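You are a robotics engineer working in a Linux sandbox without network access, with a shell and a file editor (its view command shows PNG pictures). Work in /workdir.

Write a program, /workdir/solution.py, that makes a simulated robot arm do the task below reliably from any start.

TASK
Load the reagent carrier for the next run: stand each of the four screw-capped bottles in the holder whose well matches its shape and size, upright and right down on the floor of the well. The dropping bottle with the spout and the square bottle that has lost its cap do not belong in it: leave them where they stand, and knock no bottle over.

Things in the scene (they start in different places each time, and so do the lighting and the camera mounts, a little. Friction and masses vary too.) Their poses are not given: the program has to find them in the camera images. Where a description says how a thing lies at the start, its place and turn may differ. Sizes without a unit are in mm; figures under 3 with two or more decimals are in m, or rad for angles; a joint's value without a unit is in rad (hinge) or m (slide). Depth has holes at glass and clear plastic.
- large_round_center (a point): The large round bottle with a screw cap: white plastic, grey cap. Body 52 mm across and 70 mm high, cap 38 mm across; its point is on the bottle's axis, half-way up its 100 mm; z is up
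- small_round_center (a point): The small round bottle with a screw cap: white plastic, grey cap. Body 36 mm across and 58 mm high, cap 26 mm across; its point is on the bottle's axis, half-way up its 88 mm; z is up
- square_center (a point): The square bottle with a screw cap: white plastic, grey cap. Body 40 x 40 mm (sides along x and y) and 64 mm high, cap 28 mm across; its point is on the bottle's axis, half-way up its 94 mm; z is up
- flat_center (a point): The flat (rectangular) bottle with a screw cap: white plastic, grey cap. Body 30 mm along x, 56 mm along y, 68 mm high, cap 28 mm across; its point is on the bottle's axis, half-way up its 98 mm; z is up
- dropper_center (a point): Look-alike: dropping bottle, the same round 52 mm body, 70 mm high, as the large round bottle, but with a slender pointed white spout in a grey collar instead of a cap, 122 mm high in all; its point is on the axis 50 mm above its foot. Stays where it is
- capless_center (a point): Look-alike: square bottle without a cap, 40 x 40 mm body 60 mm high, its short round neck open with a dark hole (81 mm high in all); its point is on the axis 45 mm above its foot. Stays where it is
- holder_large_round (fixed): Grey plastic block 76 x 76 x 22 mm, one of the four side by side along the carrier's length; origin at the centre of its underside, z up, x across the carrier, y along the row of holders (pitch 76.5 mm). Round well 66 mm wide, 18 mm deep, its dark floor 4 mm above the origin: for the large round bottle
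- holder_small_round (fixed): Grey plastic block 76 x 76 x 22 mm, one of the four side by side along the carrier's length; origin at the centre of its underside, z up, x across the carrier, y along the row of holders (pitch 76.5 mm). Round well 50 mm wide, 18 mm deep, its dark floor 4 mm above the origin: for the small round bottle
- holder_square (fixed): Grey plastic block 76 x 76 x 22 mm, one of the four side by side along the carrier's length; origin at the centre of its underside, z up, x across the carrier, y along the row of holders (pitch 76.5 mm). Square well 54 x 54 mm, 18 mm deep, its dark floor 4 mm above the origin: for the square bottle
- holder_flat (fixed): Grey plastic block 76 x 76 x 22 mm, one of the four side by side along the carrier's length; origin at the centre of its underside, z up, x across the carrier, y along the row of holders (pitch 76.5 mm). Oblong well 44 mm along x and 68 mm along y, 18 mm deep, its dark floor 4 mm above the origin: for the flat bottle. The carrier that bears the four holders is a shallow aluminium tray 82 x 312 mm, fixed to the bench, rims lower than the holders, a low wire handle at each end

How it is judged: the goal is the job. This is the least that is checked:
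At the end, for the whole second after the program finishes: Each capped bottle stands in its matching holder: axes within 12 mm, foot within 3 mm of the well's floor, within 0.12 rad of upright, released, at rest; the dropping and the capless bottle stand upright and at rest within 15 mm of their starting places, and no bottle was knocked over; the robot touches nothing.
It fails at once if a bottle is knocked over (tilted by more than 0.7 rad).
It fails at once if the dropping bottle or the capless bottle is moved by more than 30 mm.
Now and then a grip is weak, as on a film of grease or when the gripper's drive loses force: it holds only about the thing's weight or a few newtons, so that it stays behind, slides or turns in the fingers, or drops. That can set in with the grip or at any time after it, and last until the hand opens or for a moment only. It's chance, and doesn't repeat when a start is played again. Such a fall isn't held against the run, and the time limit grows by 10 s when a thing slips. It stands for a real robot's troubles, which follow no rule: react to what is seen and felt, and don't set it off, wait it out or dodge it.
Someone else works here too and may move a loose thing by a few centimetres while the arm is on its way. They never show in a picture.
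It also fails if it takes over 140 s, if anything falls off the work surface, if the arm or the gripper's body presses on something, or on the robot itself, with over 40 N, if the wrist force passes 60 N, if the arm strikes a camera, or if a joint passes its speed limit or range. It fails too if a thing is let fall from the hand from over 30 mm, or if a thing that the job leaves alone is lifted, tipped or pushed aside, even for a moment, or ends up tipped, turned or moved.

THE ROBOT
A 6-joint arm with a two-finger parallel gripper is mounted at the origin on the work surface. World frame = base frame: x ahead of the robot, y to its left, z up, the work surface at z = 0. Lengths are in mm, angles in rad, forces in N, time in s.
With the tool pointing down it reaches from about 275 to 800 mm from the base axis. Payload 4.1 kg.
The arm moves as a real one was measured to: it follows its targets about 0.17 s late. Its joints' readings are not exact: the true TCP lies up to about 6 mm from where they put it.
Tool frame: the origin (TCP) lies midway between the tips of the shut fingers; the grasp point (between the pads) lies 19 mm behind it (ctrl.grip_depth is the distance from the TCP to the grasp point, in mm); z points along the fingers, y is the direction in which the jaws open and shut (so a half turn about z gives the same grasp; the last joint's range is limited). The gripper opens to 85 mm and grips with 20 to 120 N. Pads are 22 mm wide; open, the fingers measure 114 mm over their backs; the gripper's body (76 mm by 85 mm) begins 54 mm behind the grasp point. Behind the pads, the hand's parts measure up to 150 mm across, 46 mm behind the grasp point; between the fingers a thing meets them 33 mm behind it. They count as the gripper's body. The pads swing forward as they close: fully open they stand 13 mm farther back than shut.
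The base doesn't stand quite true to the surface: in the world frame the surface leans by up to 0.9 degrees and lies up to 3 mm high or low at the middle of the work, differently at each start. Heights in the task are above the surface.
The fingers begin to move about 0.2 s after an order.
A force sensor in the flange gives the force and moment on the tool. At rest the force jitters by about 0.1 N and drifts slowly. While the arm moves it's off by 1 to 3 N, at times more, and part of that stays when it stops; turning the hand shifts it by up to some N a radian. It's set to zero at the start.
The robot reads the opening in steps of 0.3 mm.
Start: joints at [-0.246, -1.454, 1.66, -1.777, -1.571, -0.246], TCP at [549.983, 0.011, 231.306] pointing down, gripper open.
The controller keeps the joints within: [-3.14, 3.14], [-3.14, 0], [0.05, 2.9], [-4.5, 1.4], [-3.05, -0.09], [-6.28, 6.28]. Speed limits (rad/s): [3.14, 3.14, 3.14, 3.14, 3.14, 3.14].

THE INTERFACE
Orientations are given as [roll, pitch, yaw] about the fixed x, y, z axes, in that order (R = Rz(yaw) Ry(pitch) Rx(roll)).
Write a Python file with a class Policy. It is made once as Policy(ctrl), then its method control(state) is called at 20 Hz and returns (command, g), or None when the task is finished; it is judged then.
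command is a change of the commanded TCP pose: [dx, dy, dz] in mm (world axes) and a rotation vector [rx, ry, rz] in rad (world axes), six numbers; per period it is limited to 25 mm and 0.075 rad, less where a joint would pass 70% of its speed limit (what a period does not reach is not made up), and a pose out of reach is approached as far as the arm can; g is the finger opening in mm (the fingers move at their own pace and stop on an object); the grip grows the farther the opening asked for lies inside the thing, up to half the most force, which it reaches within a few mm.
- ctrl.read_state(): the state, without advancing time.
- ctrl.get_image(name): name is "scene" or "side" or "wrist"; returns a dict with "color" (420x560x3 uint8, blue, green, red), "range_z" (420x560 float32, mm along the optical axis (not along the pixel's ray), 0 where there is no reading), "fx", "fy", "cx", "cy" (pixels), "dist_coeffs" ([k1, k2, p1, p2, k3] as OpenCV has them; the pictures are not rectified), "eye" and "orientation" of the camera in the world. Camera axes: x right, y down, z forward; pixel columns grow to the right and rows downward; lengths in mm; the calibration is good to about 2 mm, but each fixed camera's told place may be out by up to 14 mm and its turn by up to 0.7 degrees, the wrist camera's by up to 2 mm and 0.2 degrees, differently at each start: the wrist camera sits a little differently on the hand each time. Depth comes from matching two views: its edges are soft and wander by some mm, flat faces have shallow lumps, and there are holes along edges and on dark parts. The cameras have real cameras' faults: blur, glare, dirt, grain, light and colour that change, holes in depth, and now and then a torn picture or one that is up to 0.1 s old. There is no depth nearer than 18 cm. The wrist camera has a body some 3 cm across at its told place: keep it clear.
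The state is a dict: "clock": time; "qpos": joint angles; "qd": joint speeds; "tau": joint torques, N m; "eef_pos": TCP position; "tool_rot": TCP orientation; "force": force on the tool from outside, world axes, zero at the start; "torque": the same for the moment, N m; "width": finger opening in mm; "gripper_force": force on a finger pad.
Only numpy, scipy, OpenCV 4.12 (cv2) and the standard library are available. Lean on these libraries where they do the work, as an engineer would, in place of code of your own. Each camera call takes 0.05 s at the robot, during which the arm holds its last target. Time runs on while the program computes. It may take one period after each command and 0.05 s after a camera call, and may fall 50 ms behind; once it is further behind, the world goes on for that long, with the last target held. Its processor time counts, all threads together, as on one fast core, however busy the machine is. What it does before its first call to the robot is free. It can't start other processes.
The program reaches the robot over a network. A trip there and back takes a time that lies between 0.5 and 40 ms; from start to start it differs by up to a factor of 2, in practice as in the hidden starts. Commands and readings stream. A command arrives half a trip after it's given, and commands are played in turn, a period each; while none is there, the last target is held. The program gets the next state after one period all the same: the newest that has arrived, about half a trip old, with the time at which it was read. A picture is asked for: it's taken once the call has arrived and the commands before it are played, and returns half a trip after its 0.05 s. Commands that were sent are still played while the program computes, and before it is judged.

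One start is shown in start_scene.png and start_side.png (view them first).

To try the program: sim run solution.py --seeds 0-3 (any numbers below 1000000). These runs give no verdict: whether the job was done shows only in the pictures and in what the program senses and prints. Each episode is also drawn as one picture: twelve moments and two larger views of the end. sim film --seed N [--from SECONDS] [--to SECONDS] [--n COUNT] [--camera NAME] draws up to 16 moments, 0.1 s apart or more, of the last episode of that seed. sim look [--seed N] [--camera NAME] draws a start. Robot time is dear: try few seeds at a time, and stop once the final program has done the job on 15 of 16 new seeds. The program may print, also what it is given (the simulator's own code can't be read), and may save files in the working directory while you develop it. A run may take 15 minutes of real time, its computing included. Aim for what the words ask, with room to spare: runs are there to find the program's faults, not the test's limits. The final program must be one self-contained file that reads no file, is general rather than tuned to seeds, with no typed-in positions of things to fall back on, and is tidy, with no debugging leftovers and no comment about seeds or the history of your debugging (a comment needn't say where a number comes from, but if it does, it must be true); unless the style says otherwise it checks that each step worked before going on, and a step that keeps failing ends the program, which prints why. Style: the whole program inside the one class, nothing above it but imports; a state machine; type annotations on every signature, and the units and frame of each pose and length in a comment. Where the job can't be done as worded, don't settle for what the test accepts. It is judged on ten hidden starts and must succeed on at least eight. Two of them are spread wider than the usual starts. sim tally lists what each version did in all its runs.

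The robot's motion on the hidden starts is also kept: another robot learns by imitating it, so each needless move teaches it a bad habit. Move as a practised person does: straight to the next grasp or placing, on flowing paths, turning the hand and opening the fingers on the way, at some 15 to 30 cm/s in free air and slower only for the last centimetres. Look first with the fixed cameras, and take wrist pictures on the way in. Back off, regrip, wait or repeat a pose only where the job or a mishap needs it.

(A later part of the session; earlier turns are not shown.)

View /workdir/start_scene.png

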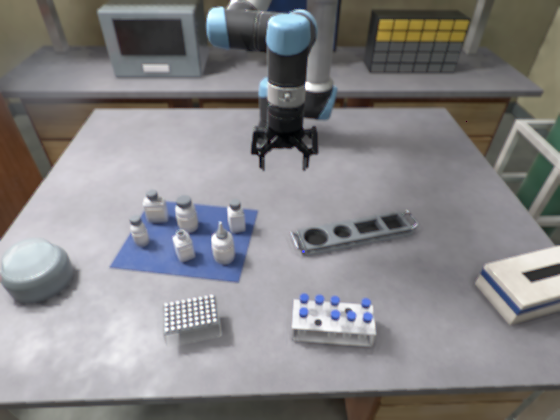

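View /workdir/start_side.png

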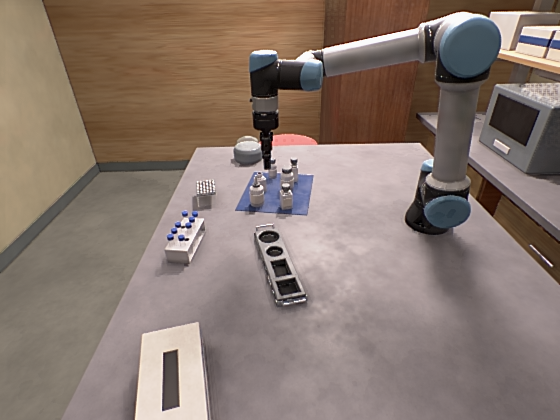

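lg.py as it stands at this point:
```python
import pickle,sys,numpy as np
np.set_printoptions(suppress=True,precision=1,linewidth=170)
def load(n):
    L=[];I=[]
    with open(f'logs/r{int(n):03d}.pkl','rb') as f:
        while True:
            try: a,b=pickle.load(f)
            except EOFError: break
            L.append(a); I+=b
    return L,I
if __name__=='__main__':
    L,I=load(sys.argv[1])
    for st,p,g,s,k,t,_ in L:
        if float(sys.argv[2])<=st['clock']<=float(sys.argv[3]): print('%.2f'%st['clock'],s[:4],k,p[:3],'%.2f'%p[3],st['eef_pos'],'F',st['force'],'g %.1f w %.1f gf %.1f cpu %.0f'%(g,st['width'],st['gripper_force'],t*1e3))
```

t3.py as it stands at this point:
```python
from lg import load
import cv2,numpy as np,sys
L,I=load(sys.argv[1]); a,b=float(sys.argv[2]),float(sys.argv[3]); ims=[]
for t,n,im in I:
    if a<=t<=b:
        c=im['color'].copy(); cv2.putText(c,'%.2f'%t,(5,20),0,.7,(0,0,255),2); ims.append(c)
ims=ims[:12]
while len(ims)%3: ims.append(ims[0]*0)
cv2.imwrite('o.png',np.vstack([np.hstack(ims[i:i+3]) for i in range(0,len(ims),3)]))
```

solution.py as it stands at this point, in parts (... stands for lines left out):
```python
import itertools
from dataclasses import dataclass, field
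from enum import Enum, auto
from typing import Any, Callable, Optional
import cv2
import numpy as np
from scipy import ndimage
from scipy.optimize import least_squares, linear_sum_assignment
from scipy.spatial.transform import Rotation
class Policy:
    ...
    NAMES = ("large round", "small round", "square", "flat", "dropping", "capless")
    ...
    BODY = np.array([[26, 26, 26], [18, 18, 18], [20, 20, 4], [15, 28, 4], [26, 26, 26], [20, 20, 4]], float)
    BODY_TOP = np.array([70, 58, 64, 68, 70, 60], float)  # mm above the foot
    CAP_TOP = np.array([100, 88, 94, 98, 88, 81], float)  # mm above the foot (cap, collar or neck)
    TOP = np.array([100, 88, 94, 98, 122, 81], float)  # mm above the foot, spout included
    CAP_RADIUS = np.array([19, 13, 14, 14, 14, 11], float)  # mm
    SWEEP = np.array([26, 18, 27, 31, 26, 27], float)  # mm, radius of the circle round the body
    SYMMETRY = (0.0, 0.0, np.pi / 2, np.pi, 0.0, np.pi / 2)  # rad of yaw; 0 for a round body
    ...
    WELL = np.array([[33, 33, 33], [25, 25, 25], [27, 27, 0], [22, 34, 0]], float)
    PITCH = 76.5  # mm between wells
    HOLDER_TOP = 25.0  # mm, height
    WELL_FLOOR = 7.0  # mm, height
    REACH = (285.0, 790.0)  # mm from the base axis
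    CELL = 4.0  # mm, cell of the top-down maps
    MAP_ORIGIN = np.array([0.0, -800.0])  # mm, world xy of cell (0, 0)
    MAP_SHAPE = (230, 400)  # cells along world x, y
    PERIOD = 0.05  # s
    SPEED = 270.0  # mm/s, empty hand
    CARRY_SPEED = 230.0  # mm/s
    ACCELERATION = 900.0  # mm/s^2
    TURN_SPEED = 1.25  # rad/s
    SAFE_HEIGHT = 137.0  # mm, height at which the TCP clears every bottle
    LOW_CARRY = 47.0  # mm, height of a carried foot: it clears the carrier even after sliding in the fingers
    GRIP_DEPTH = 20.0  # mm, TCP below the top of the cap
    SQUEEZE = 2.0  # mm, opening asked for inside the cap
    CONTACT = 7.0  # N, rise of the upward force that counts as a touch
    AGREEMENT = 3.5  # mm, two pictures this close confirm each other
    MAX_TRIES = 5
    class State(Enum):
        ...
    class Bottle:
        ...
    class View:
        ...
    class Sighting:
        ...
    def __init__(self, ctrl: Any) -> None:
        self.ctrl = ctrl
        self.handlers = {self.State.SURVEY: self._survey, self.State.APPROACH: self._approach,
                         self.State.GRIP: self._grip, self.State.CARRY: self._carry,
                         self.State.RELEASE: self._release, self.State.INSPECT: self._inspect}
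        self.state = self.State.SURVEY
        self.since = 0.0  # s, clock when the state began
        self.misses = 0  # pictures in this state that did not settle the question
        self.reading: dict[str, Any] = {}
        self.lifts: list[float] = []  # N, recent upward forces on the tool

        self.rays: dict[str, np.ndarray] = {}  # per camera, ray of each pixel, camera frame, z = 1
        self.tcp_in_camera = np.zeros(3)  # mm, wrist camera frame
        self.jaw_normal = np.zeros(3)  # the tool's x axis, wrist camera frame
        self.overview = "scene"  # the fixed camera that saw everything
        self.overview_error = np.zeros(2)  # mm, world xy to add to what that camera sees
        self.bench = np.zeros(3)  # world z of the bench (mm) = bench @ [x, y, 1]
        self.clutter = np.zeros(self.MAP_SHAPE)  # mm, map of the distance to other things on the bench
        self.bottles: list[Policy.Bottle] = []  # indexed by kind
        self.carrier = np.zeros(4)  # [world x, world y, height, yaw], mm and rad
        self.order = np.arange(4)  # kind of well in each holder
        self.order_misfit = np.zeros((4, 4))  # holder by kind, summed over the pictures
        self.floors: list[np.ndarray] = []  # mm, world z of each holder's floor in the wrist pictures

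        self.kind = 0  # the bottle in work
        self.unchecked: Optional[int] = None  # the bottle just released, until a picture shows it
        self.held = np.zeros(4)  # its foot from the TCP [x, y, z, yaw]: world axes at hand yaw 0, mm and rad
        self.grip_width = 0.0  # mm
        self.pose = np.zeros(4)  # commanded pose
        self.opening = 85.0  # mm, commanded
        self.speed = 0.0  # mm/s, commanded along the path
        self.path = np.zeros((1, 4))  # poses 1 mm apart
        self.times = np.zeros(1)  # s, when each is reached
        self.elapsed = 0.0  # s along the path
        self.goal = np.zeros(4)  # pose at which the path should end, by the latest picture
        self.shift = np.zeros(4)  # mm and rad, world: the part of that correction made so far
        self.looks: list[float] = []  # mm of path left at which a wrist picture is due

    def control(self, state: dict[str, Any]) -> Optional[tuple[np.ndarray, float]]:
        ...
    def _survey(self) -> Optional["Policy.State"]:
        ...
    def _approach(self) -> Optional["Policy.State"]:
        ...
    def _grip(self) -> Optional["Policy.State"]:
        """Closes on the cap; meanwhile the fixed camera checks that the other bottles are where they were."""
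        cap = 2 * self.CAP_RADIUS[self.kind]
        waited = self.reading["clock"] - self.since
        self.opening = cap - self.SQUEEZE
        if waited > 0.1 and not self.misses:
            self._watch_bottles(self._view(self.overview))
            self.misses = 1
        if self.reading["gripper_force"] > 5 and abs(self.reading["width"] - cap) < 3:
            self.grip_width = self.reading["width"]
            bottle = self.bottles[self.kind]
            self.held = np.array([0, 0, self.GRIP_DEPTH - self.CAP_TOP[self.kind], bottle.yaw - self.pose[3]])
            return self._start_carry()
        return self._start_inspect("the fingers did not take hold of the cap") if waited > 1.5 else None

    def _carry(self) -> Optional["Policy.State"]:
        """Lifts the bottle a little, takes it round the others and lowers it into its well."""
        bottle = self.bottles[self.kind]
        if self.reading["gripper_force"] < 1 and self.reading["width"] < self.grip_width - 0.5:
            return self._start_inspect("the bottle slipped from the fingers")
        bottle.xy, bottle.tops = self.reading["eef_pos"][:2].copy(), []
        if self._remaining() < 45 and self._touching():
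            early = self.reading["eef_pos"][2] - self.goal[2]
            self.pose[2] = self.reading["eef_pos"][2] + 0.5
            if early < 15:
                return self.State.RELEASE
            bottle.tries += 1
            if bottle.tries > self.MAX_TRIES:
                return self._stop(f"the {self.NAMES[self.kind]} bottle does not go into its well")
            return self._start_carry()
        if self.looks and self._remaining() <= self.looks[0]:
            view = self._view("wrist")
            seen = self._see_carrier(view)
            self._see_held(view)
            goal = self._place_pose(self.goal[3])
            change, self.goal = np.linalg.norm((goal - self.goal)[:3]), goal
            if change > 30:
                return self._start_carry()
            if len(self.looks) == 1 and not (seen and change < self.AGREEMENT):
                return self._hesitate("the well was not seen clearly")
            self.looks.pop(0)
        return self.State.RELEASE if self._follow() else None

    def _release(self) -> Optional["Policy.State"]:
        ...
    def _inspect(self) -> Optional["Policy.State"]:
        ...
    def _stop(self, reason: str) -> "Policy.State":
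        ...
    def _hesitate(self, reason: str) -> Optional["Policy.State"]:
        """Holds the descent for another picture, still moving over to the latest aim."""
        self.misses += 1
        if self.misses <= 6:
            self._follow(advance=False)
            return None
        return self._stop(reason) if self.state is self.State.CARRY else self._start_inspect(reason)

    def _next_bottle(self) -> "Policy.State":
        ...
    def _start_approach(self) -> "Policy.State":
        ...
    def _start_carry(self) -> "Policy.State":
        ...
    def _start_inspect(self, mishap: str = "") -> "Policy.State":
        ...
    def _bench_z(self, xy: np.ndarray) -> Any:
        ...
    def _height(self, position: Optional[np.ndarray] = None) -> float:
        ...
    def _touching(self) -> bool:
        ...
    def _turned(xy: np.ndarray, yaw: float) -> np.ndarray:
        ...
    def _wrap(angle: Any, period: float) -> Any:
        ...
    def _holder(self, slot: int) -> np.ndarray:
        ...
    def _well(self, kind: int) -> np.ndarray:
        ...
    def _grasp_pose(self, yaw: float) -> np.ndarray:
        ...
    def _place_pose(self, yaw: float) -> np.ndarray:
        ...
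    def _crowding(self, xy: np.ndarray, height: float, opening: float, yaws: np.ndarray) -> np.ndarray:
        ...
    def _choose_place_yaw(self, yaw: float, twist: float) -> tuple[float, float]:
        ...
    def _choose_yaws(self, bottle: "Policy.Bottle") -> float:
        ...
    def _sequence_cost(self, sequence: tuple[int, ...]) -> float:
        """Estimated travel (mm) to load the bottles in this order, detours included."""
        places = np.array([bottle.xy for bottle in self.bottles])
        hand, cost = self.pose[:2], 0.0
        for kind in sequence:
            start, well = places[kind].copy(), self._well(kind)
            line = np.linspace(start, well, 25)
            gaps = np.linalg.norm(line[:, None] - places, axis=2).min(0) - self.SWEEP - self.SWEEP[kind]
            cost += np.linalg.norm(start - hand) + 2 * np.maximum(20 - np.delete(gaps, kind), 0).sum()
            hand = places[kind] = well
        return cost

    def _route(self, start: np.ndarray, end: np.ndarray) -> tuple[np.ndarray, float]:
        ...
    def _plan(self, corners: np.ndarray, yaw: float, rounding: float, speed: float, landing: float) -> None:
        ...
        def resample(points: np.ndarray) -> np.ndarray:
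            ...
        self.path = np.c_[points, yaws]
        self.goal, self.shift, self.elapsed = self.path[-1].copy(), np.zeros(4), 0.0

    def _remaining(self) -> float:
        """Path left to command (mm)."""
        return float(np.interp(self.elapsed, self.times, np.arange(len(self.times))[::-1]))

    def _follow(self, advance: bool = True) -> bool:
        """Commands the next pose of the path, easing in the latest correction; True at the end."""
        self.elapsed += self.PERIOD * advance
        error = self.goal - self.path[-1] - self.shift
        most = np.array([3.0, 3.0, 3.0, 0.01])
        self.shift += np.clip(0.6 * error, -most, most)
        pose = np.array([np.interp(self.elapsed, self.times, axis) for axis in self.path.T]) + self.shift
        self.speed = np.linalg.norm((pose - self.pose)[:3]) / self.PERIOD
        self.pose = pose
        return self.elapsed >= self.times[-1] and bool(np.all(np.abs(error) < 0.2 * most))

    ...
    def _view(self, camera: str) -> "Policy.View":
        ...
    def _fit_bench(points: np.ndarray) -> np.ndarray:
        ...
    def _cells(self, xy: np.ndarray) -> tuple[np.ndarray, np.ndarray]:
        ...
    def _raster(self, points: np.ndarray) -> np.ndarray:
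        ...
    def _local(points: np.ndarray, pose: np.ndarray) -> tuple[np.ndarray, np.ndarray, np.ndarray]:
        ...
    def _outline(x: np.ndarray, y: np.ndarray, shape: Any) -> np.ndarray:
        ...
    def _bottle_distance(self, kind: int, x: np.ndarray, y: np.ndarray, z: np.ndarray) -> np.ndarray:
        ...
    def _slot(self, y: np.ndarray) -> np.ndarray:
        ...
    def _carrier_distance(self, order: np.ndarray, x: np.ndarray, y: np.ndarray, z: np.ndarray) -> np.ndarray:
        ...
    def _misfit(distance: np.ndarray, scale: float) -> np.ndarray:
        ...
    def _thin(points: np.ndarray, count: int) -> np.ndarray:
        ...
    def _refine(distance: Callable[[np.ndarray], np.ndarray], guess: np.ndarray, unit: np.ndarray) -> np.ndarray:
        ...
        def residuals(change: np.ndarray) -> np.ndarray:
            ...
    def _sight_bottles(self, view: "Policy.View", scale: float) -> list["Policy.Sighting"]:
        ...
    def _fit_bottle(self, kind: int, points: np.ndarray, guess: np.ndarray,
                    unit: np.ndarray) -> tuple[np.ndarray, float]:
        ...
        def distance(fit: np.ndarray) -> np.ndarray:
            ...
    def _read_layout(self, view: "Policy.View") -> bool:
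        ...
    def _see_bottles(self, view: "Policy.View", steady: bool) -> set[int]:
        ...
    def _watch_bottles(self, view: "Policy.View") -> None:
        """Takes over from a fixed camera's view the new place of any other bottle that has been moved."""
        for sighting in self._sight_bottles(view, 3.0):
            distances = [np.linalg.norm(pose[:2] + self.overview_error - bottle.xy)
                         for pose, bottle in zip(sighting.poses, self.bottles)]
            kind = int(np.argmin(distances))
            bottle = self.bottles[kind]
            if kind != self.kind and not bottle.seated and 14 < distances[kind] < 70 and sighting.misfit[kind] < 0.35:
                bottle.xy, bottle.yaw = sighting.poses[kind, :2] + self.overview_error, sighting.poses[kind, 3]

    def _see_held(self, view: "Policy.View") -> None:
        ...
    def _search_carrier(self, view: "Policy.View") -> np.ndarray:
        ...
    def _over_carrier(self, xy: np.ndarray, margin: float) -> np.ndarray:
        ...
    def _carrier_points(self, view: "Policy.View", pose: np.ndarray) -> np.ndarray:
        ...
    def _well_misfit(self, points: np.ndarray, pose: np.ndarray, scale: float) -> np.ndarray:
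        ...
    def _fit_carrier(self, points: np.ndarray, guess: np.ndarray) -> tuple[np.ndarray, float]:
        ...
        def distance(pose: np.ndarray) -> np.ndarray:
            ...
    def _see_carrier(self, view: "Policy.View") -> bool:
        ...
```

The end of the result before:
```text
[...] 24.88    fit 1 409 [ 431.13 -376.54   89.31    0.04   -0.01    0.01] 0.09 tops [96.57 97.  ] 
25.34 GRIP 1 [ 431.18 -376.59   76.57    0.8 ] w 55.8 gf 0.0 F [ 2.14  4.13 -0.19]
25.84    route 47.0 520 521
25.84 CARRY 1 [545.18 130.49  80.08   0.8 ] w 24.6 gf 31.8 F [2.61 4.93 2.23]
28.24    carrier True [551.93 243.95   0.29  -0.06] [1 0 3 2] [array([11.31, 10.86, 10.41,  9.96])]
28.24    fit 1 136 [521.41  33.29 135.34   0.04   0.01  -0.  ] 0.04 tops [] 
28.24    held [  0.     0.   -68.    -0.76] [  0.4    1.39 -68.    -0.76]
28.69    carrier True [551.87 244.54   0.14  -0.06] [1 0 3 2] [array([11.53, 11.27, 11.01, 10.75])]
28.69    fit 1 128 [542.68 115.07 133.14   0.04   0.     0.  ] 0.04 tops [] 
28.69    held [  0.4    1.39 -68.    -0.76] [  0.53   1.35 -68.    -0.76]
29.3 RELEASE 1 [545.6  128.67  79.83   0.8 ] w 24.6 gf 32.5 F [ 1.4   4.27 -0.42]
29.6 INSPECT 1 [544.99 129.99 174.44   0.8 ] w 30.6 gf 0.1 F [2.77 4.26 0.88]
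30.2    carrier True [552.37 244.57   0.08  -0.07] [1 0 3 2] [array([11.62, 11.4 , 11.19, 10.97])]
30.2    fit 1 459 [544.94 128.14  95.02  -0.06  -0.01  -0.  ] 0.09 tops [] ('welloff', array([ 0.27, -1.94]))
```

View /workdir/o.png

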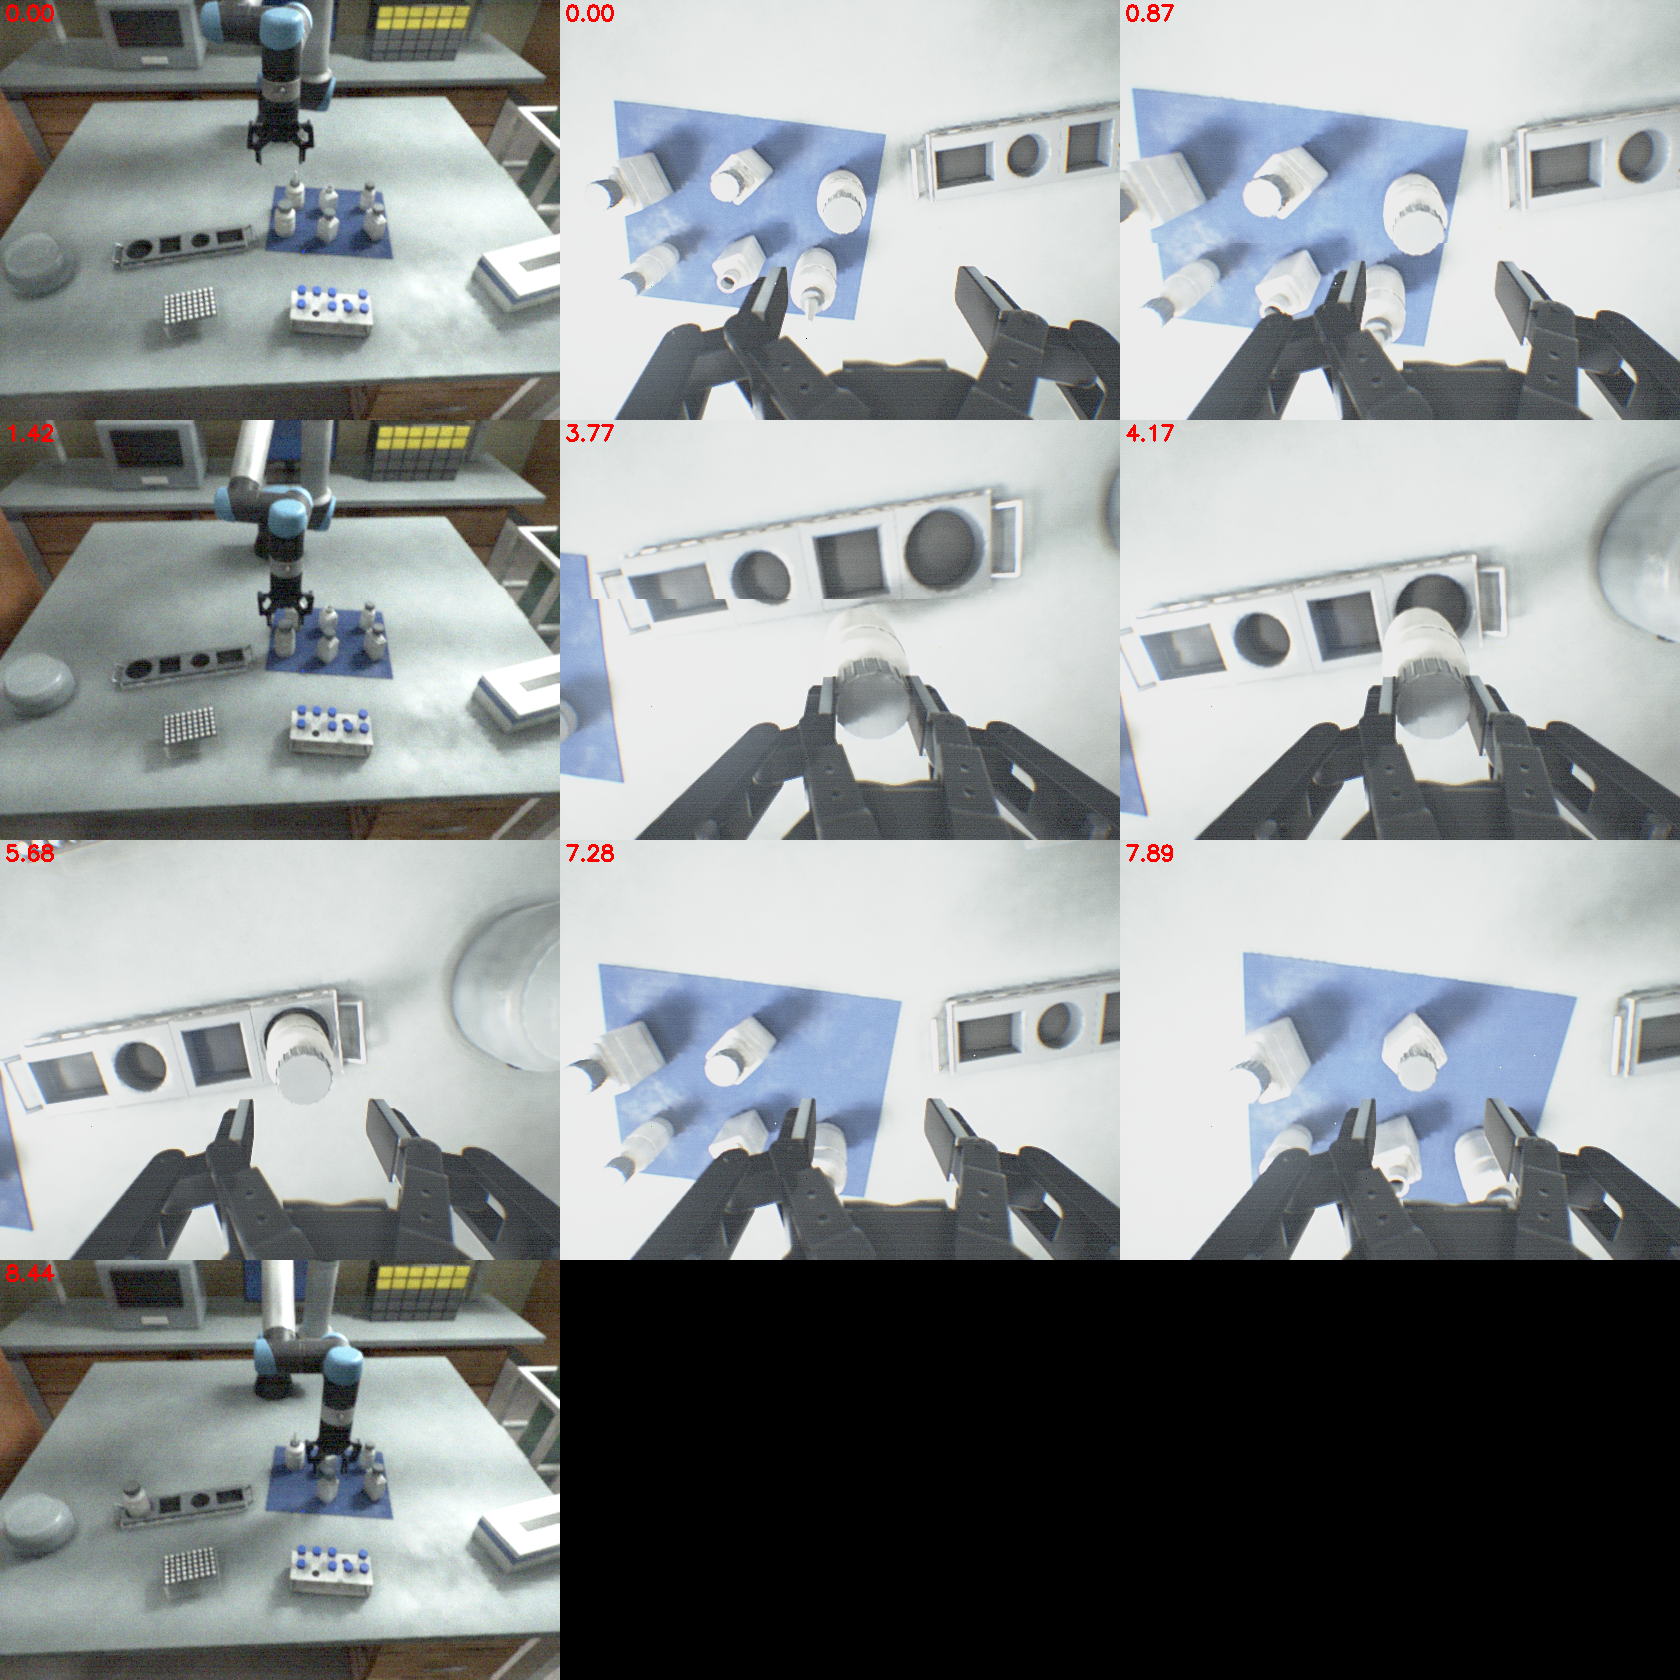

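```bash
cd /workdir; python3 lg.py 1 10.5 14.4; python3 t3.py 1 9.5 15
```

View /workdir/o.png

```text
10.51 GRIP 3 [ 439.8 -125.4   85.4] -0.24 [ 439.8 -125.3   88.5] F [0.  0.1 0.1] g 26.0 w 58.0 gf 0.0 cpu 45
10.61 GRIP 3 [ 439.8 -125.4   85.4] -0.24 [ 439.8 -125.3   86.4] F [-0.2 -0.  -0.5] g 26.0 w 58.0 gf 0.0 cpu 0
10.66 GRIP 3 [ 439.8 -125.4   85.4] -0.24 [ 439.8 -125.3   85.9] F [-0.6 -0.1  0. ] g 26.0 w 52.1 gf 0.0 cpu 0
10.71 GRIP 3 [ 439.8 -125.4   85.4] -0.24 [ 439.8 -125.3   85.7] F [-0.5 -0.3 -0.2] g 26.0 w 44.9 gf 0.0 cpu 0
10.76 GRIP 3 [ 439.8 -125.4   85.4] -0.24 [ 439.8 -125.4   85.6] F [-0.8 -0.4 -0.3] g 26.0 w 37.4 gf 0.0 cpu 0
10.81 GRIP 3 [ 439.8 -125.4   85.4] -0.24 [ 439.8 -125.4   85.5] F [-1.2 -1.6  0.8] g 26.0 w 29.6 gf 0.5 cpu 0
10.86 CARR 3 [ 439.8 -125.4   85.4] -0.24 [ 439.9 -125.4   85.5] F [0.1 0.6 2.5] g 26.0 w 26.8 gf 32.1 cpu 13
10.91 CARR 3 [ 439.8 -125.4   87.6] -0.24 [ 439.9 -125.4   85.6] F [0.1 0.2 2.2] g 26.0 w 26.8 gf 32.8 cpu 0
10.96 CARR 3 [ 439.8 -125.4   91.9] -0.24 [ 440.  -125.4   85.6] F [0.2 0.5 2. ] g 26.0 w 26.8 gf 32.7 cpu 0
11.01 CARR 3 [ 439.8 -125.4   98.5] -0.24 [ 439.8 -125.3   85.8] F [-0.3 -0.4 -2.1] g 26.0 w 26.8 gf 32.6 cpu 0
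11.06 CARR 3 [ 439.8 -125.4  107.4] -0.24 [ 439.6 -125.2   87. ] F [-0.8  0.2 -2.4] g 26.0 w 26.8 gf 32.6 cpu 0
11.11 CARR 3 [ 439.8 -125.2  117.1] -0.24 [ 439.6 -125.2   89.7] F [-1.  -0.1 -3.2] g 26.0 w 26.8 gf 32.6 cpu 0
11.16 CARR 3 [ 439.9 -124.   124.5] -0.24 [ 439.6 -125.2   94.2] F [-0.7 -0.5 -2.9] g 26.0 w 26.8 gf 32.6 cpu 0
11.21 CARR 3 [ 440.2 -120.7  128.8] -0.24 [ 439.7 -125.2  100.5] F [-1.2 -0.9 -2.3] g 26.0 w 26.8 gf 32.6 cpu 0
11.26 CARR 3 [ 440.7 -114.6  130.9] -0.23 [ 439.9 -125.1  107.9] F [-0.3 -0.4 -1.5] g 26.0 w 26.8 gf 32.6 cpu 0
11.31 CARR 3 [ 441.4 -105.8  131.3] -0.22 [ 440.1 -124.3  115. ] F [-1.1 -0.2 -0.8] g 26.0 w 26.8 gf 32.6 cpu 0
11.36 CARR 3 [442.3 -94.9 131.3] -0.21 [ 440.4 -122.1  120.9] F [-0.  -1.3 -1.2] g 26.0 w 26.8 gf 32.7 cpu 0
11.41 CARR 3 [443.2 -83.5 131.2] -0.19 [ 440.7 -118.   125.1] F [-0.7 -1.7 -1.6] g 26.0 w 26.8 gf 32.7 cpu 0
11.46 CARR 3 [444.2 -72.  131.2] -0.17 [ 441.3 -111.8  127.7] F [-0.7 -1.7 -0.7] g 26.0 w 26.8 gf 32.7 cpu 0
11.51 CARR 3 [445.1 -60.5 131.1] -0.15 [ 441.9 -103.7  129.3] F [-0.2 -1.9 -2.2] g 26.0 w 26.8 gf 32.6 cpu 0
11.56 CARR 3 [446.  -49.1 131.1] -0.13 [442.7 -94.1 130.1] F [-1.2 -1.1 -1.3] g 26.0 w 26.8 gf 32.6 cpu 0
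11.61 CARR 3 [447.  -37.6 131. ] -0.11 [443.6 -83.8 130.5] F [-1.6 -0.8 -1.8] g 26.0 w 26.8 gf 32.6 cpu 0
11.66 CARR 3 [447.9 -26.2 130.9] -0.08 [444.5 -72.9 130.7] F [-1.2 -1.7 -1.5] g 26.0 w 26.8 gf 32.6 cpu 0
11.71 CARR 3 [448.9 -14.7 130.9] -0.06 [445.4 -61.8 130.8] F [-0.4 -1.6 -2. ] g 26.0 w 26.8 gf 32.6 cpu 0
11.76 CARR 3 [449.9  -3.2 130.8] -0.03 [446.4 -50.6 130.9] F [ 0.3 -0.7 -1.4] g 26.0 w 26.8 gf 32.6 cpu 0
11.81 CARR 3 [450.9   8.2 130.8] -0.01 [447.3 -39.2 130.9] F [-0.3 -0.3 -1.6] g 26.0 w 26.8 gf 32.6 cpu 0
11.86 CARR 3 [451.9  19.7 130.7] 0.02 [448.3 -27.8 130.8] F [-0.6 -0.1 -1.2] g 26.0 w 26.8 gf 32.6 cpu 0
11.91 CARR 3 [453.   31.1 130.6] 0.05 [449.2 -16.4 130.8] F [-0.4  0.6 -0.8] g 26.0 w 26.8 gf 32.6 cpu 0
11.96 CARR 3 [454.2  42.6 130.6] 0.07 [450.2  -5.  130.7] F [ 1.  -0.2 -0.5] g 26.0 w 26.8 gf 32.6 cpu 0
12.01 CARR 3 [455.3  54.  130.5] 0.10 [451.3   6.5 130.7] F [ 1.7 -1.3 -1.7] g 26.0 w 26.8 gf 32.6 cpu 0
12.06 CARR 3 [456.6  65.4 130.5] 0.13 [452.3  17.9 130.6] F [ 0.6  0.5 -1.2] g 26.0 w 26.8 gf 32.6 cpu 0
12.11 CARR 3 [458.   76.8 130.4] 0.16 [453.4  29.3 130.6] F [ 0.7  0.6 -3. ] g 26.0 w 26.8 gf 32.6 cpu 0
12.16 CARR 3 [459.5  88.2 130.3] 0.19 [454.5  40.7 130.5] F [ 1.1  0.7 -2.5] g 26.0 w 26.8 gf 32.6 cpu 0
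12.21 CARR 3 [461.1  99.6 130.3] 0.22 [455.7  52.2 130.5] F [ 1.   0.8 -0.4] g 26.0 w 26.8 gf 32.6 cpu 0
12.26 CARR 3 [462.9 111.  130.2] 0.25 [457.   63.6 130.4] F [ 0.5  1.3 -1.4] g 26.0 w 26.8 gf 32.6 cpu 0
12.31 CARR 3 [465.  122.3 130.1] 0.28 [458.4  74.9 130.4] F [ 1.4  0.6 -1.9] g 26.0 w 26.8 gf 32.6 cpu 0
12.36 CARR 3 [467.4 133.5 130.1] 0.30 [459.9  86.3 130.3] F [ 1.   0.7 -1.7] g 26.0 w 26.8 gf 32.6 cpu 0
12.41 CARR 3 [470.1 144.7 130. ] 0.33 [461.6  97.7 130.3] F [ 0.5  0.6 -0.1] g 26.0 w 26.8 gf 32.6 cpu 0
12.46 CARR 3 [473.3 155.8 129.9] 0.36 [463.4 109.  130.2] F [ 1.1  1.5 -0.5] g 26.0 w 26.8 gf 32.6 cpu 0
12.51 CARR 3 [477.1 166.6 129.8] 0.39 [465.6 120.2 130.2] F [0.4 1.7 0.7] g 26.0 w 26.8 gf 32.6 cpu 0
12.56 CARR 3 [481.4 177.3 129.8] 0.41 [468.  131.4 130.1] F [ 1.5  1.2 -0.8] g 26.0 w 26.8 gf 32.6 cpu 0
12.61 CARR 3 [486.3 187.7 129.7] 0.44 [470.8 142.5 130. ] F [ 1.1  1.9 -1.1] g 26.0 w 26.8 gf 32.6 cpu 0
12.66 CARR 3 [491.7 197.8 129.6] 0.47 [474.  153.5 130. ] F [ 0.9  1.4 -0.5] g 26.0 w 26.8 gf 32.6 cpu 0
12.71 CARR 3 [497.7 207.6 129.5] 0.49 [477.8 164.3 130. ] F [ 1.   0.8 -0.3] g 26.0 w 26.8 gf 32.6 cpu 0
12.76 CARR 3 [504.1 217.2 129.4] 0.51 [482.1 174.9 129.9] F [-0.1  1.5  0. ] g 26.0 w 26.8 gf 32.6 cpu 0
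12.81 CARR 3 [510.7 226.6 129.3] 0.53 [486.9 185.3 129.8] F [ 2.   1.3 -1.6] g 26.0 w 26.8 gf 32.4 cpu 0
12.86 CARR 3 [517.6 235.8 129.2] 0.56 [492.2 195.4 129.8] F [ 0.9  2.4 -1.8] g 26.0 w 26.5 gf 32.2 cpu 0
12.91 CARR 3 [524.4 243.5 129.1] 0.56 [498.  205.3 129.7] F [ 2.3  1.8 -1.2] g 26.0 w 27.5 gf 14.4 cpu 23
13.02 CARR 3 [531.5 252.  129. ] 0.58 [510.1 224.  129.5] F [ 1.7  2.6 -1.1] g 26.0 w 26.5 gf 26.4 cpu 0
13.07 CARR 3 [538.6 260.7 128.9] 0.59 [514.4 230.2 129.3] F [ 1.2  2.3 -1.4] g 26.0 w 26.5 gf 26.7 cpu 0
13.12 CARR 3 [545.2 268.9 128.8] 0.60 [519.4 236.7 129.2] F [ 1.3  2.7 -1.2] g 26.0 w 26.5 gf 26.7 cpu 0
13.17 CARR 3 [550.4 275.3 128. ] 0.61 [525.3 243.9 129.2] F [ 1.6  2.9 -0.6] g 26.0 w 26.5 gf 26.7 cpu 0
13.22 CARR 3 [553.8 279.5 125.3] 0.62 [531.6 251.5 129.2] F [ 3.1  2.2 -0.6] g 26.0 w 26.5 gf 26.7 cpu 0
13.27 CARR 3 [555.5 281.6 120.5] 0.62 [537.8 259.2 129. ] F [ 3.2  3.9 -1.2] g 26.0 w 26.5 gf 26.7 cpu 0
13.32 CARR 3 [555.6 282.1 115.3] 0.63 [543.4 266.1 128.2] F [ 3.3  4.5 -0.7] g 26.0 w 26.5 gf 26.7 cpu 22
13.42 CARR 3 [555.6 282.1 110.9] 0.63 [551.  275.8 124.2] F [ 2.2  3.5 -1.5] g 26.0 w 26.5 gf 26.7 cpu 0
13.47 CARR 3 [555.6 282.1 107.2] 0.63 [552.9 278.4 121.7] F [ 2.7  3.3 -0.4] g 26.0 w 26.5 gf 26.7 cpu 0
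13.52 CARR 3 [555.5 282.1 103.9] 0.63 [554.1 280.  118.6] F [ 2.4  3.6 -1.1] g 26.0 w 26.5 gf 26.7 cpu 0
13.57 CARR 3 [555.5 282.1 101.2] 0.63 [554.7 280.9 115. ] F [ 2.3  2.7 -1.1] g 26.0 w 26.5 gf 26.7 cpu 0
13.62 CARR 3 [555.5 282.1  98.8] 0.63 [555.1 281.4 111.4] F [ 1.5  3.  -1.9] g 26.0 w 26.5 gf 26.7 cpu 0
13.67 CARR 3 [555.5 282.1  96.7] 0.63 [555.2 281.7 107.9] F [ 3.2  3.5 -1.2] g 26.0 w 26.5 gf 26.7 cpu 0
13.72 CARR 3 [555.5 282.1  95. ] 0.63 [555.3 281.9 104.7] F [ 1.5  3.3 -2.1] g 26.0 w 26.5 gf 26.7 cpu 0
13.77 CARR 3 [555.5 282.1  93.4] 0.63 [555.3 282.  102. ] F [ 3.2  3.3 -2.4] g 26.0 w 26.5 gf 26.7 cpu 0
13.82 CARR 3 [555.5 282.1  92.1] 0.63 [555.4 282.   99.5] F [ 3.2  2.8 -2. ] g 26.0 w 26.5 gf 26.7 cpu 0
13.87 CARR 3 [555.5 282.1  91. ] 0.63 [555.4 282.   97.4] F [ 2.4  3.8 -2. ] g 26.0 w 26.5 gf 26.7 cpu 0
13.92 RELE 3 [555.5 282.1  96.6] 0.63 [555.9 282.   96.1] F [-1.9  0.8 24.2] g 26.0 w 26.5 gf 28.9 cpu 0
13.97 RELE 3 [555.5 282.1  96.6] 0.63 [556.6 282.2  96. ] F [-4.8 -0.8 35.7] g 50.0 w 26.5 gf 29.9 cpu 0
14.02 RELE 3 [555.5 282.1  96.6] 0.63 [556.7 282.2  96.2] F [-2.7  0.  24.3] g 50.0 w 26.5 gf 28.9 cpu 0
14.07 RELE 3 [555.5 282.1  96.6] 0.63 [556.3 282.2  96.4] F [-1.   1.3 12.6] g 50.0 w 26.5 gf 27.8 cpu 0
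14.12 RELE 3 [555.5 282.1  96.6] 0.63 [556.  282.1  96.5] F [0.7 2.1 6.1] g 50.0 w 26.5 gf 27.3 cpu 0
14.17 RELE 3 [555.5 282.1  96.6] 0.63 [555.8 282.1  96.6] F [1.9 2.6 3.4] g 50.0 w 26.5 gf 27.0 cpu 0
14.22 APPR 0 [555.5 282.1  96.6] 0.63 [555.6 282.1  96.5] F [ 2.6  3.4 -0.1] g 50.0 w 32.4 gf 0.0 cpu 6
14.27 APPR 0 [555.5 282.1  98.9] 0.63 [555.5 282.1  96.5] F [2.5 3.4 0.2] g 50.0 w 39.9 gf 0.0 cpu 0
14.32 APPR 0 [555.5 282.1 103.4] 0.63 [555.5 282.1  96.6] F [ 2.1  3.3 -0. ] g 50.0 w 47.4 gf 0.0 cpu 0
14.37 APPR 0 [555.5 282.1 110.2] 0.63 [555.5 282.1  96.9] F [ 1.9  3.5 -0.5] g 50.0 w 49.9 gf 0.0 cpu 0
```

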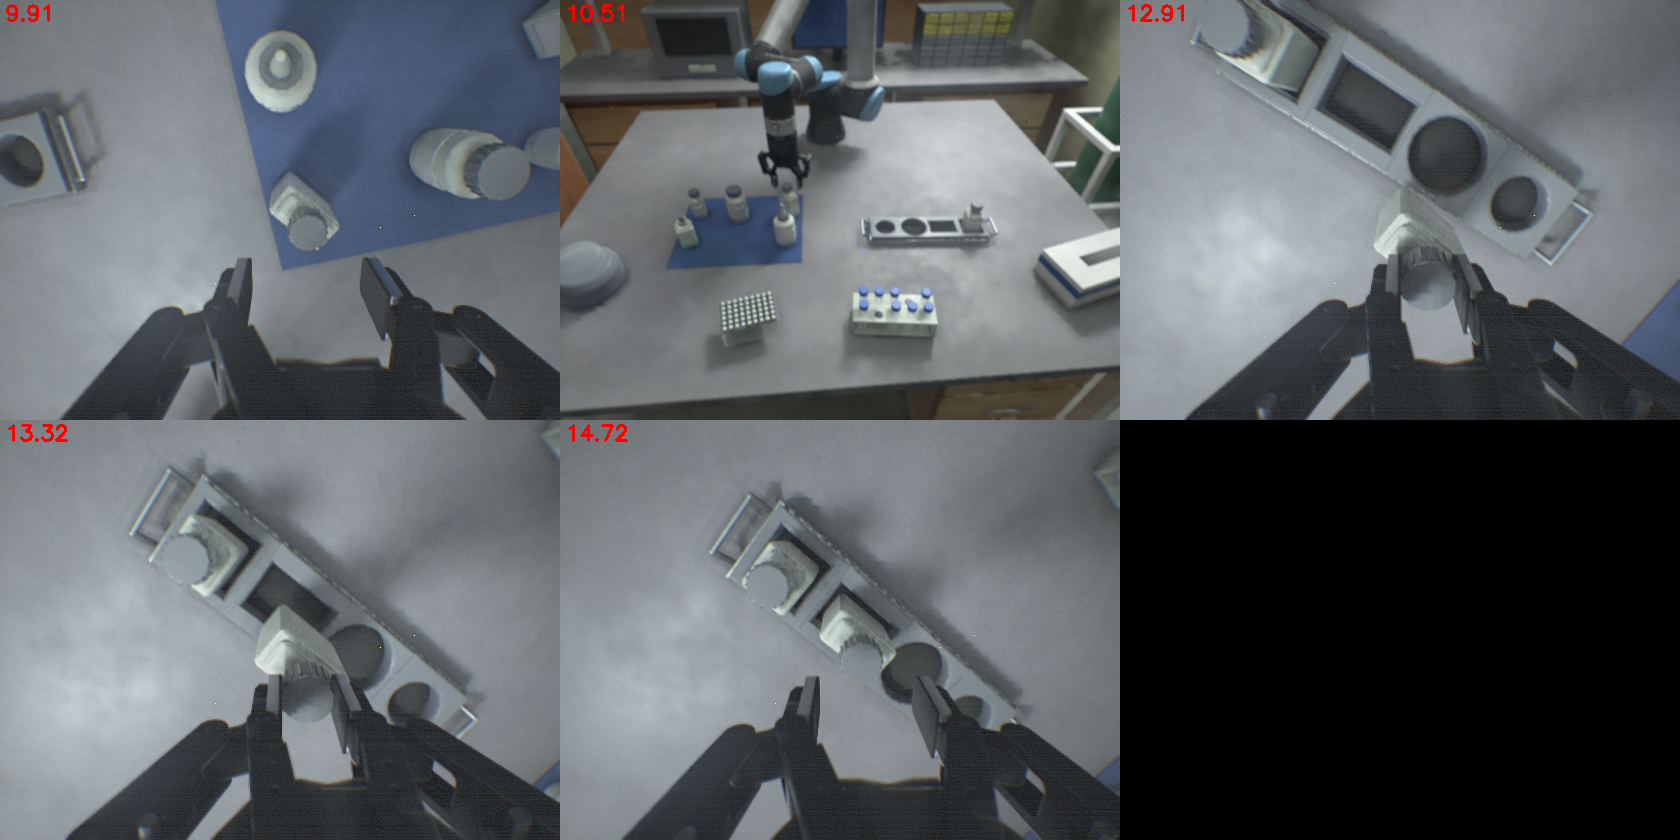

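```bash
cd /workdir; cat > p2.py <<'EOF'
s=open('solution.py').read()
def R(a,b):
    global s
    assert s.count(a)==1,a
    s=s.replace(a,b)
R('''    CONTACT =''','''    EASED_SQUEEZE = 1.0  # mm, the same over the well: the cap then slides before a touch gets hard
    CONTACT =''')
R('''        self.pose = np.zeros(4)  # commanded pose
''','''        self.grip_force = 0.0  # N
        self.slid = False  # the grip has changed, so the foot may hang lower than planned
        self.pose = np.zeros(4)  # commanded pose
''')
R('''            self.grip_width = self.reading["width"]
''','''            self.grip_width, self.grip_force, self.slid = self.reading["width"], 0.0, False
''')
R('''        if self.reading["gripper_force"] < 1 and self.reading["width"] < self.grip_width - 0.5:
            return self._start_inspect("the bottle slipped from the fingers")
''','''        force = self.reading["gripper_force"]
        if force < 0.3:
            return self._start_inspect("the bottle slipped from the fingers")
        if self.looks:
            self.grip_force = max(self.grip_force, force)
            self.slid = self.slid or force < self.grip_force - 2
        else:
            self.opening = 2 * self.CAP_RADIUS[self.kind] - self.EASED_SQUEEZE
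''')
R('''            if early < 15:''','''            if early < (21 if self.slid else 15):  # any higher is the rim''')
R('''        return self.State.RELEASE if self._follow() else None
''','''        creep = self.slid and self._remaining() < self.GRIP_DEPTH + 4
        return self.State.RELEASE if self._follow(18.0 if creep else np.inf) else None
''')
R("self._follow(advance=False)","self._follow(0.0)")
R('''    def _follow(self, advance: bool = True) -> bool:
        """Commands the next pose of the path, easing in the latest correction; True at the end."""
        self.elapsed += self.PERIOD * advance
''','''    def _follow(self, top_speed: float = np.inf) -> bool:
        """Commands the next pose of the path (top speed in mm/s), easing in the latest correction; True at the end."""
        marks = np.arange(len(self.times))
        farthest = np.interp(self.elapsed, self.times, marks) + top_speed * self.PERIOD
        self.elapsed = min(self.elapsed + self.PERIOD, np.interp(farthest, marks, self.times))
''')
R('''            if kind != self.kind and not bottle.seated and 14 < distances[kind] < 70 and sighting.misfit[kind] < 0.35:
                bottle.xy, bottle.yaw = sighting.poses[kind, :2] + self.overview_error, sighting.poses[kind, 3]
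''','''            xy = sighting.poses[kind, :2] + self.overview_error
            clear = sighting.misfit[kind] < 0.3 and sighting.misfit.argmin() == kind
            if clear and not bottle.seated and 14 < distances[kind] < 70 and np.linalg.norm(xy - self.pose[:2]) > 85:
                bottle.xy, bottle.yaw = xy, sighting.poses[kind, 3]
''')
R("+ 2 * np.maximum(20 - np.delete(gaps, kind), 0).sum()","+ 3 * np.maximum(20 - np.delete(gaps, kind), 0).sum()")
open('solution.py','w').write(s)
EOF
python3 p2.py; python3 mkdbg.py; sim run dbg.py --seeds 2-9 | grep -v drawn; grep -E "HESI|WATCH|RELEASE|route 147" runs/r00[2-9].txt
```

```text
seed 2: ran (26.75 s, 0.17 s of it while the program computed)
  peaks (forces smoothed over 0.04 s; joint_speed as a share of its limit): {'wrist_N': 17.33, 'joint_speed': 0.27}
  printed:
    runs/r005
    All four bottles stand in their wells.
seed 3: ran (28.02 s, 0.17 s of it while the program computed)
  peaks (forces smoothed over 0.04 s; joint_speed as a share of its limit): {'wrist_N': 2.83, 'joint_speed': 0.41}
  printed:
    runs/r003
    All four bottles stand in their wells.
seed 4: ran (28.94 s, 0.18 s of it while the program computed)
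  peaks (forces smoothed over 0.04 s; joint_speed as a share of its limit): {'wrist_N': 2.9, 'joint_speed': 0.41}
  printed:
    runs/r002
    All four bottles stand in their wells.
seed 5: ran (29.35 s, 0.18 s of it while the program computed)
  peaks (forces smoothed over 0.04 s; joint_speed as a share of its limit): {'wrist_N': 3.98, 'joint_speed': 0.3}
  printed:
    runs/r004
    All four bottles stand in their wells.
seed 6: ran (27.19 s, 0.15 s of it while the program computed)
  peaks (forces smoothed over 0.04 s; joint_speed as a share of its limit): {'wrist_N': 4.22, 'joint_speed': 0.32}
  printed:
    runs/r006
    All four bottles stand in their wells.
seed 7: ran (26.9 s, 0.17 s of it while the program computed)
  peaks (forces smoothed over 0.04 s; joint_speed as a share of its limit): {'wrist_N': 2.54, 'joint_speed': 0.19}
  printed:
    runs/r007
    All four bottles stand in their wells.
seed 8: ran (30.89 s, 0.16 s of it while the program computed)
  peaks (forces smoothed over 0.04 s; joint_speed as a share of its limit): {'wrist_N': 16.25, 'joint_speed': 0.33}
  printed:
    runs/r008
    All four bottles stand in their wells.
seed 9: ran (26.73 s, 0.15 s of it while the program computed)
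  peaks (forces smoothed over 0.04 s; joint_speed as a share of its limit): {'wrist_N': 3.68, 'joint_speed': 0.28}
  printed:
    runs/r009
    All four bottles stand in their wells.
8 run
runs/r002.txt:5.35 RELEASE 3 [ 480.84 -273.65   91.54    1.27] w 27.1 gf 22.5 F [ 4.72 -1.53 -1.44]
runs/r002.txt:12.97 RELEASE 2 [ 497.47 -199.13   87.09    1.55] w 27.1 gf 22.5 F [ 5.83 -0.87 -0.25]
runs/r002.txt:19.68 RELEASE 1 [ 515.6  -124.9    80.79    1.55] w 25.0 gf 21.9 F [ 6.32 -0.83 -0.1 ]
runs/r002.txt:26.74 RELEASE 0 [533.21 -50.46  92.38   1.55] w 37.1 gf 24.2 F [ 5.88 -0.18 -1.49]
runs/r003.txt:5.2 RELEASE 2 [501.11 357.87  86.23  -0.28] w 27.1 gf 20.4 F [ 0.05 -0.5  -2.17]
runs/r003.txt:13.57 RELEASE 1 [482.4  283.12  79.31  -0.28] w 25.0 gf 20.2 F [ 0.19 -0.37 -2.51]
runs/r003.txt:19.4 RELEASE 0 [445.9  133.82  89.74  -0.28] w 37.1 gf 21.7 F [ 0.24 -1.67 -2.15]
runs/r003.txt:25.77 RELEASE 3 [466.11 208.08  88.26  -1.61] w 27.1 gf 20.6 F [-0.19 -2.27 -1.85]
runs/r004.txt:6.8 RELEASE 0 [525.77 332.36  95.36   0.  ] w 37.1 gf 22.4 F [ 0.45 -0.9  -1.85]
runs/r004.txt:13.57 RELEASE 1 [501.85 260.58  82.03   0.52] w 25.0 gf 20.9 F [-1.27 -1.14  0.03]
runs/r004.txt:19.88 RELEASE 3 [477.98 188.67  90.76   1.53] w 27.1 gf 21.4 F [-1.71 -4.36 -1.28]
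runs/r004.txt:27.09 RELEASE 2 [455.4  114.63  85.64   0.86] w 27.1 gf 21.4 F [-0.84 -2.27 -0.92]
runs/r005.txt:4.14 RELEASE 3 [ 568.57 -146.13   88.4    -1.05] w 27.1 gf 21.4 F [-1.88 -1.92 -0.68]
runs/r005.txt:9.81 RELEASE 1 [594.61 -74.    78.82  -1.05] w 25.0 gf 17.3 F [-4.21 -0.71 12.2 ]
runs/r005.txt:16.48 RELEASE 2 [ 522.82 -293.2    82.38   -0.39] w 27.1 gf 21.6 F [ 0.37 -1.19 -1.5 ]
runs/r005.txt:24.49 RELEASE 0 [ 545.35 -220.01   88.97   -0.39] w 37.1 gf 23.1 F [-0.13 -1.02 -1.67]
runs/r006.txt:5.78 RELEASE 1 [ 552.05 -213.63   83.3    -0.  ] w 25.0 gf 19.8 F [-1.38  0.04 -0.05]
runs/r006.txt:11.44 RELEASE 3 [ 561.24 -137.02   93.19    0.55] w 27.1 gf 20.1 F [-3.11  0.52 -0.99]
runs/r006.txt:18.37 RELEASE 2 [570.72 -61.12  89.7    0.19] w 27.1 gf 20.5 F [-2.02  0.41 -0.51]
runs/r006.txt:24.93 RELEASE 0 [ 542.32 -289.63   95.06    0.02] w 37.1 gf 21.1 F [-0.04 -0.53 -1.2 ]
runs/r007.txt:5.89 RELEASE 2 [496.7  284.08  91.36   0.27] w 27.1 gf 20.7 F [-0.16  1.02 -0.52]
runs/r007.txt:13.92 RELEASE 0 [513.51 208.02  96.58   0.27] w 37.1 gf 21.7 F [-0.47  0.44 -1.87]
runs/r007.txt:18.88 RELEASE 1 [547.22  58.05  83.32   0.27] w 25.0 gf 20.4 F [-0.33  1.02  0.04]
runs/r007.txt:24.65 RELEASE 3 [531.54 132.85  93.68   1.29] w 27.1 gf 20.7 F [-3.64  1.65 -0.5 ]
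runs/r008.txt:6.93 RELEASE 1 [ 558.92 -258.8    81.26   -0.  ] w 25.0 gf 20.8 F [ 1.03  0.86 -0.97]
runs/r008.txt:14.95 RELEASE 2 [ 563.36 -182.61   86.64    0.13] w 27.1 gf 18.2 F [ 2.7   2.93 11.57]
runs/r008.txt:20.62 RELEASE 3 [ 573.86 -105.14   90.33   -1.31] w 27.1 gf 20.9 F [-2.21  8.03 -1.05]
runs/r008.txt:28.64 RELEASE 0 [ 553.2  -334.59   93.14   -1.31] w 37.1 gf 22.1 F [-2.83  7.91 -1.29]
runs/r009.txt:7.08 RELEASE 1 [446.85 286.05  77.94   0.  ] w 25.0 gf 20.7 F [-0.09 -0.5  -1.51]
runs/r009.txt:13.24 RELEASE 3 [469.08 211.74  88.3   -0.57] w 27.1 gf 21.1 F [-1.76 -2.88 -2.03]
runs/r009.txt:19.67 RELEASE 2 [491.12 138.19  84.51  -0.13] w 27.1 gf 21.1 F [-0.66 -0.43 -1.02]
runs/r009.txt:24.53 RELEASE 0 [512.39  65.6   91.04  -0.3 ] w 37.1 gf 22.1 F [-0.5  -1.53 -2.4 ]
```

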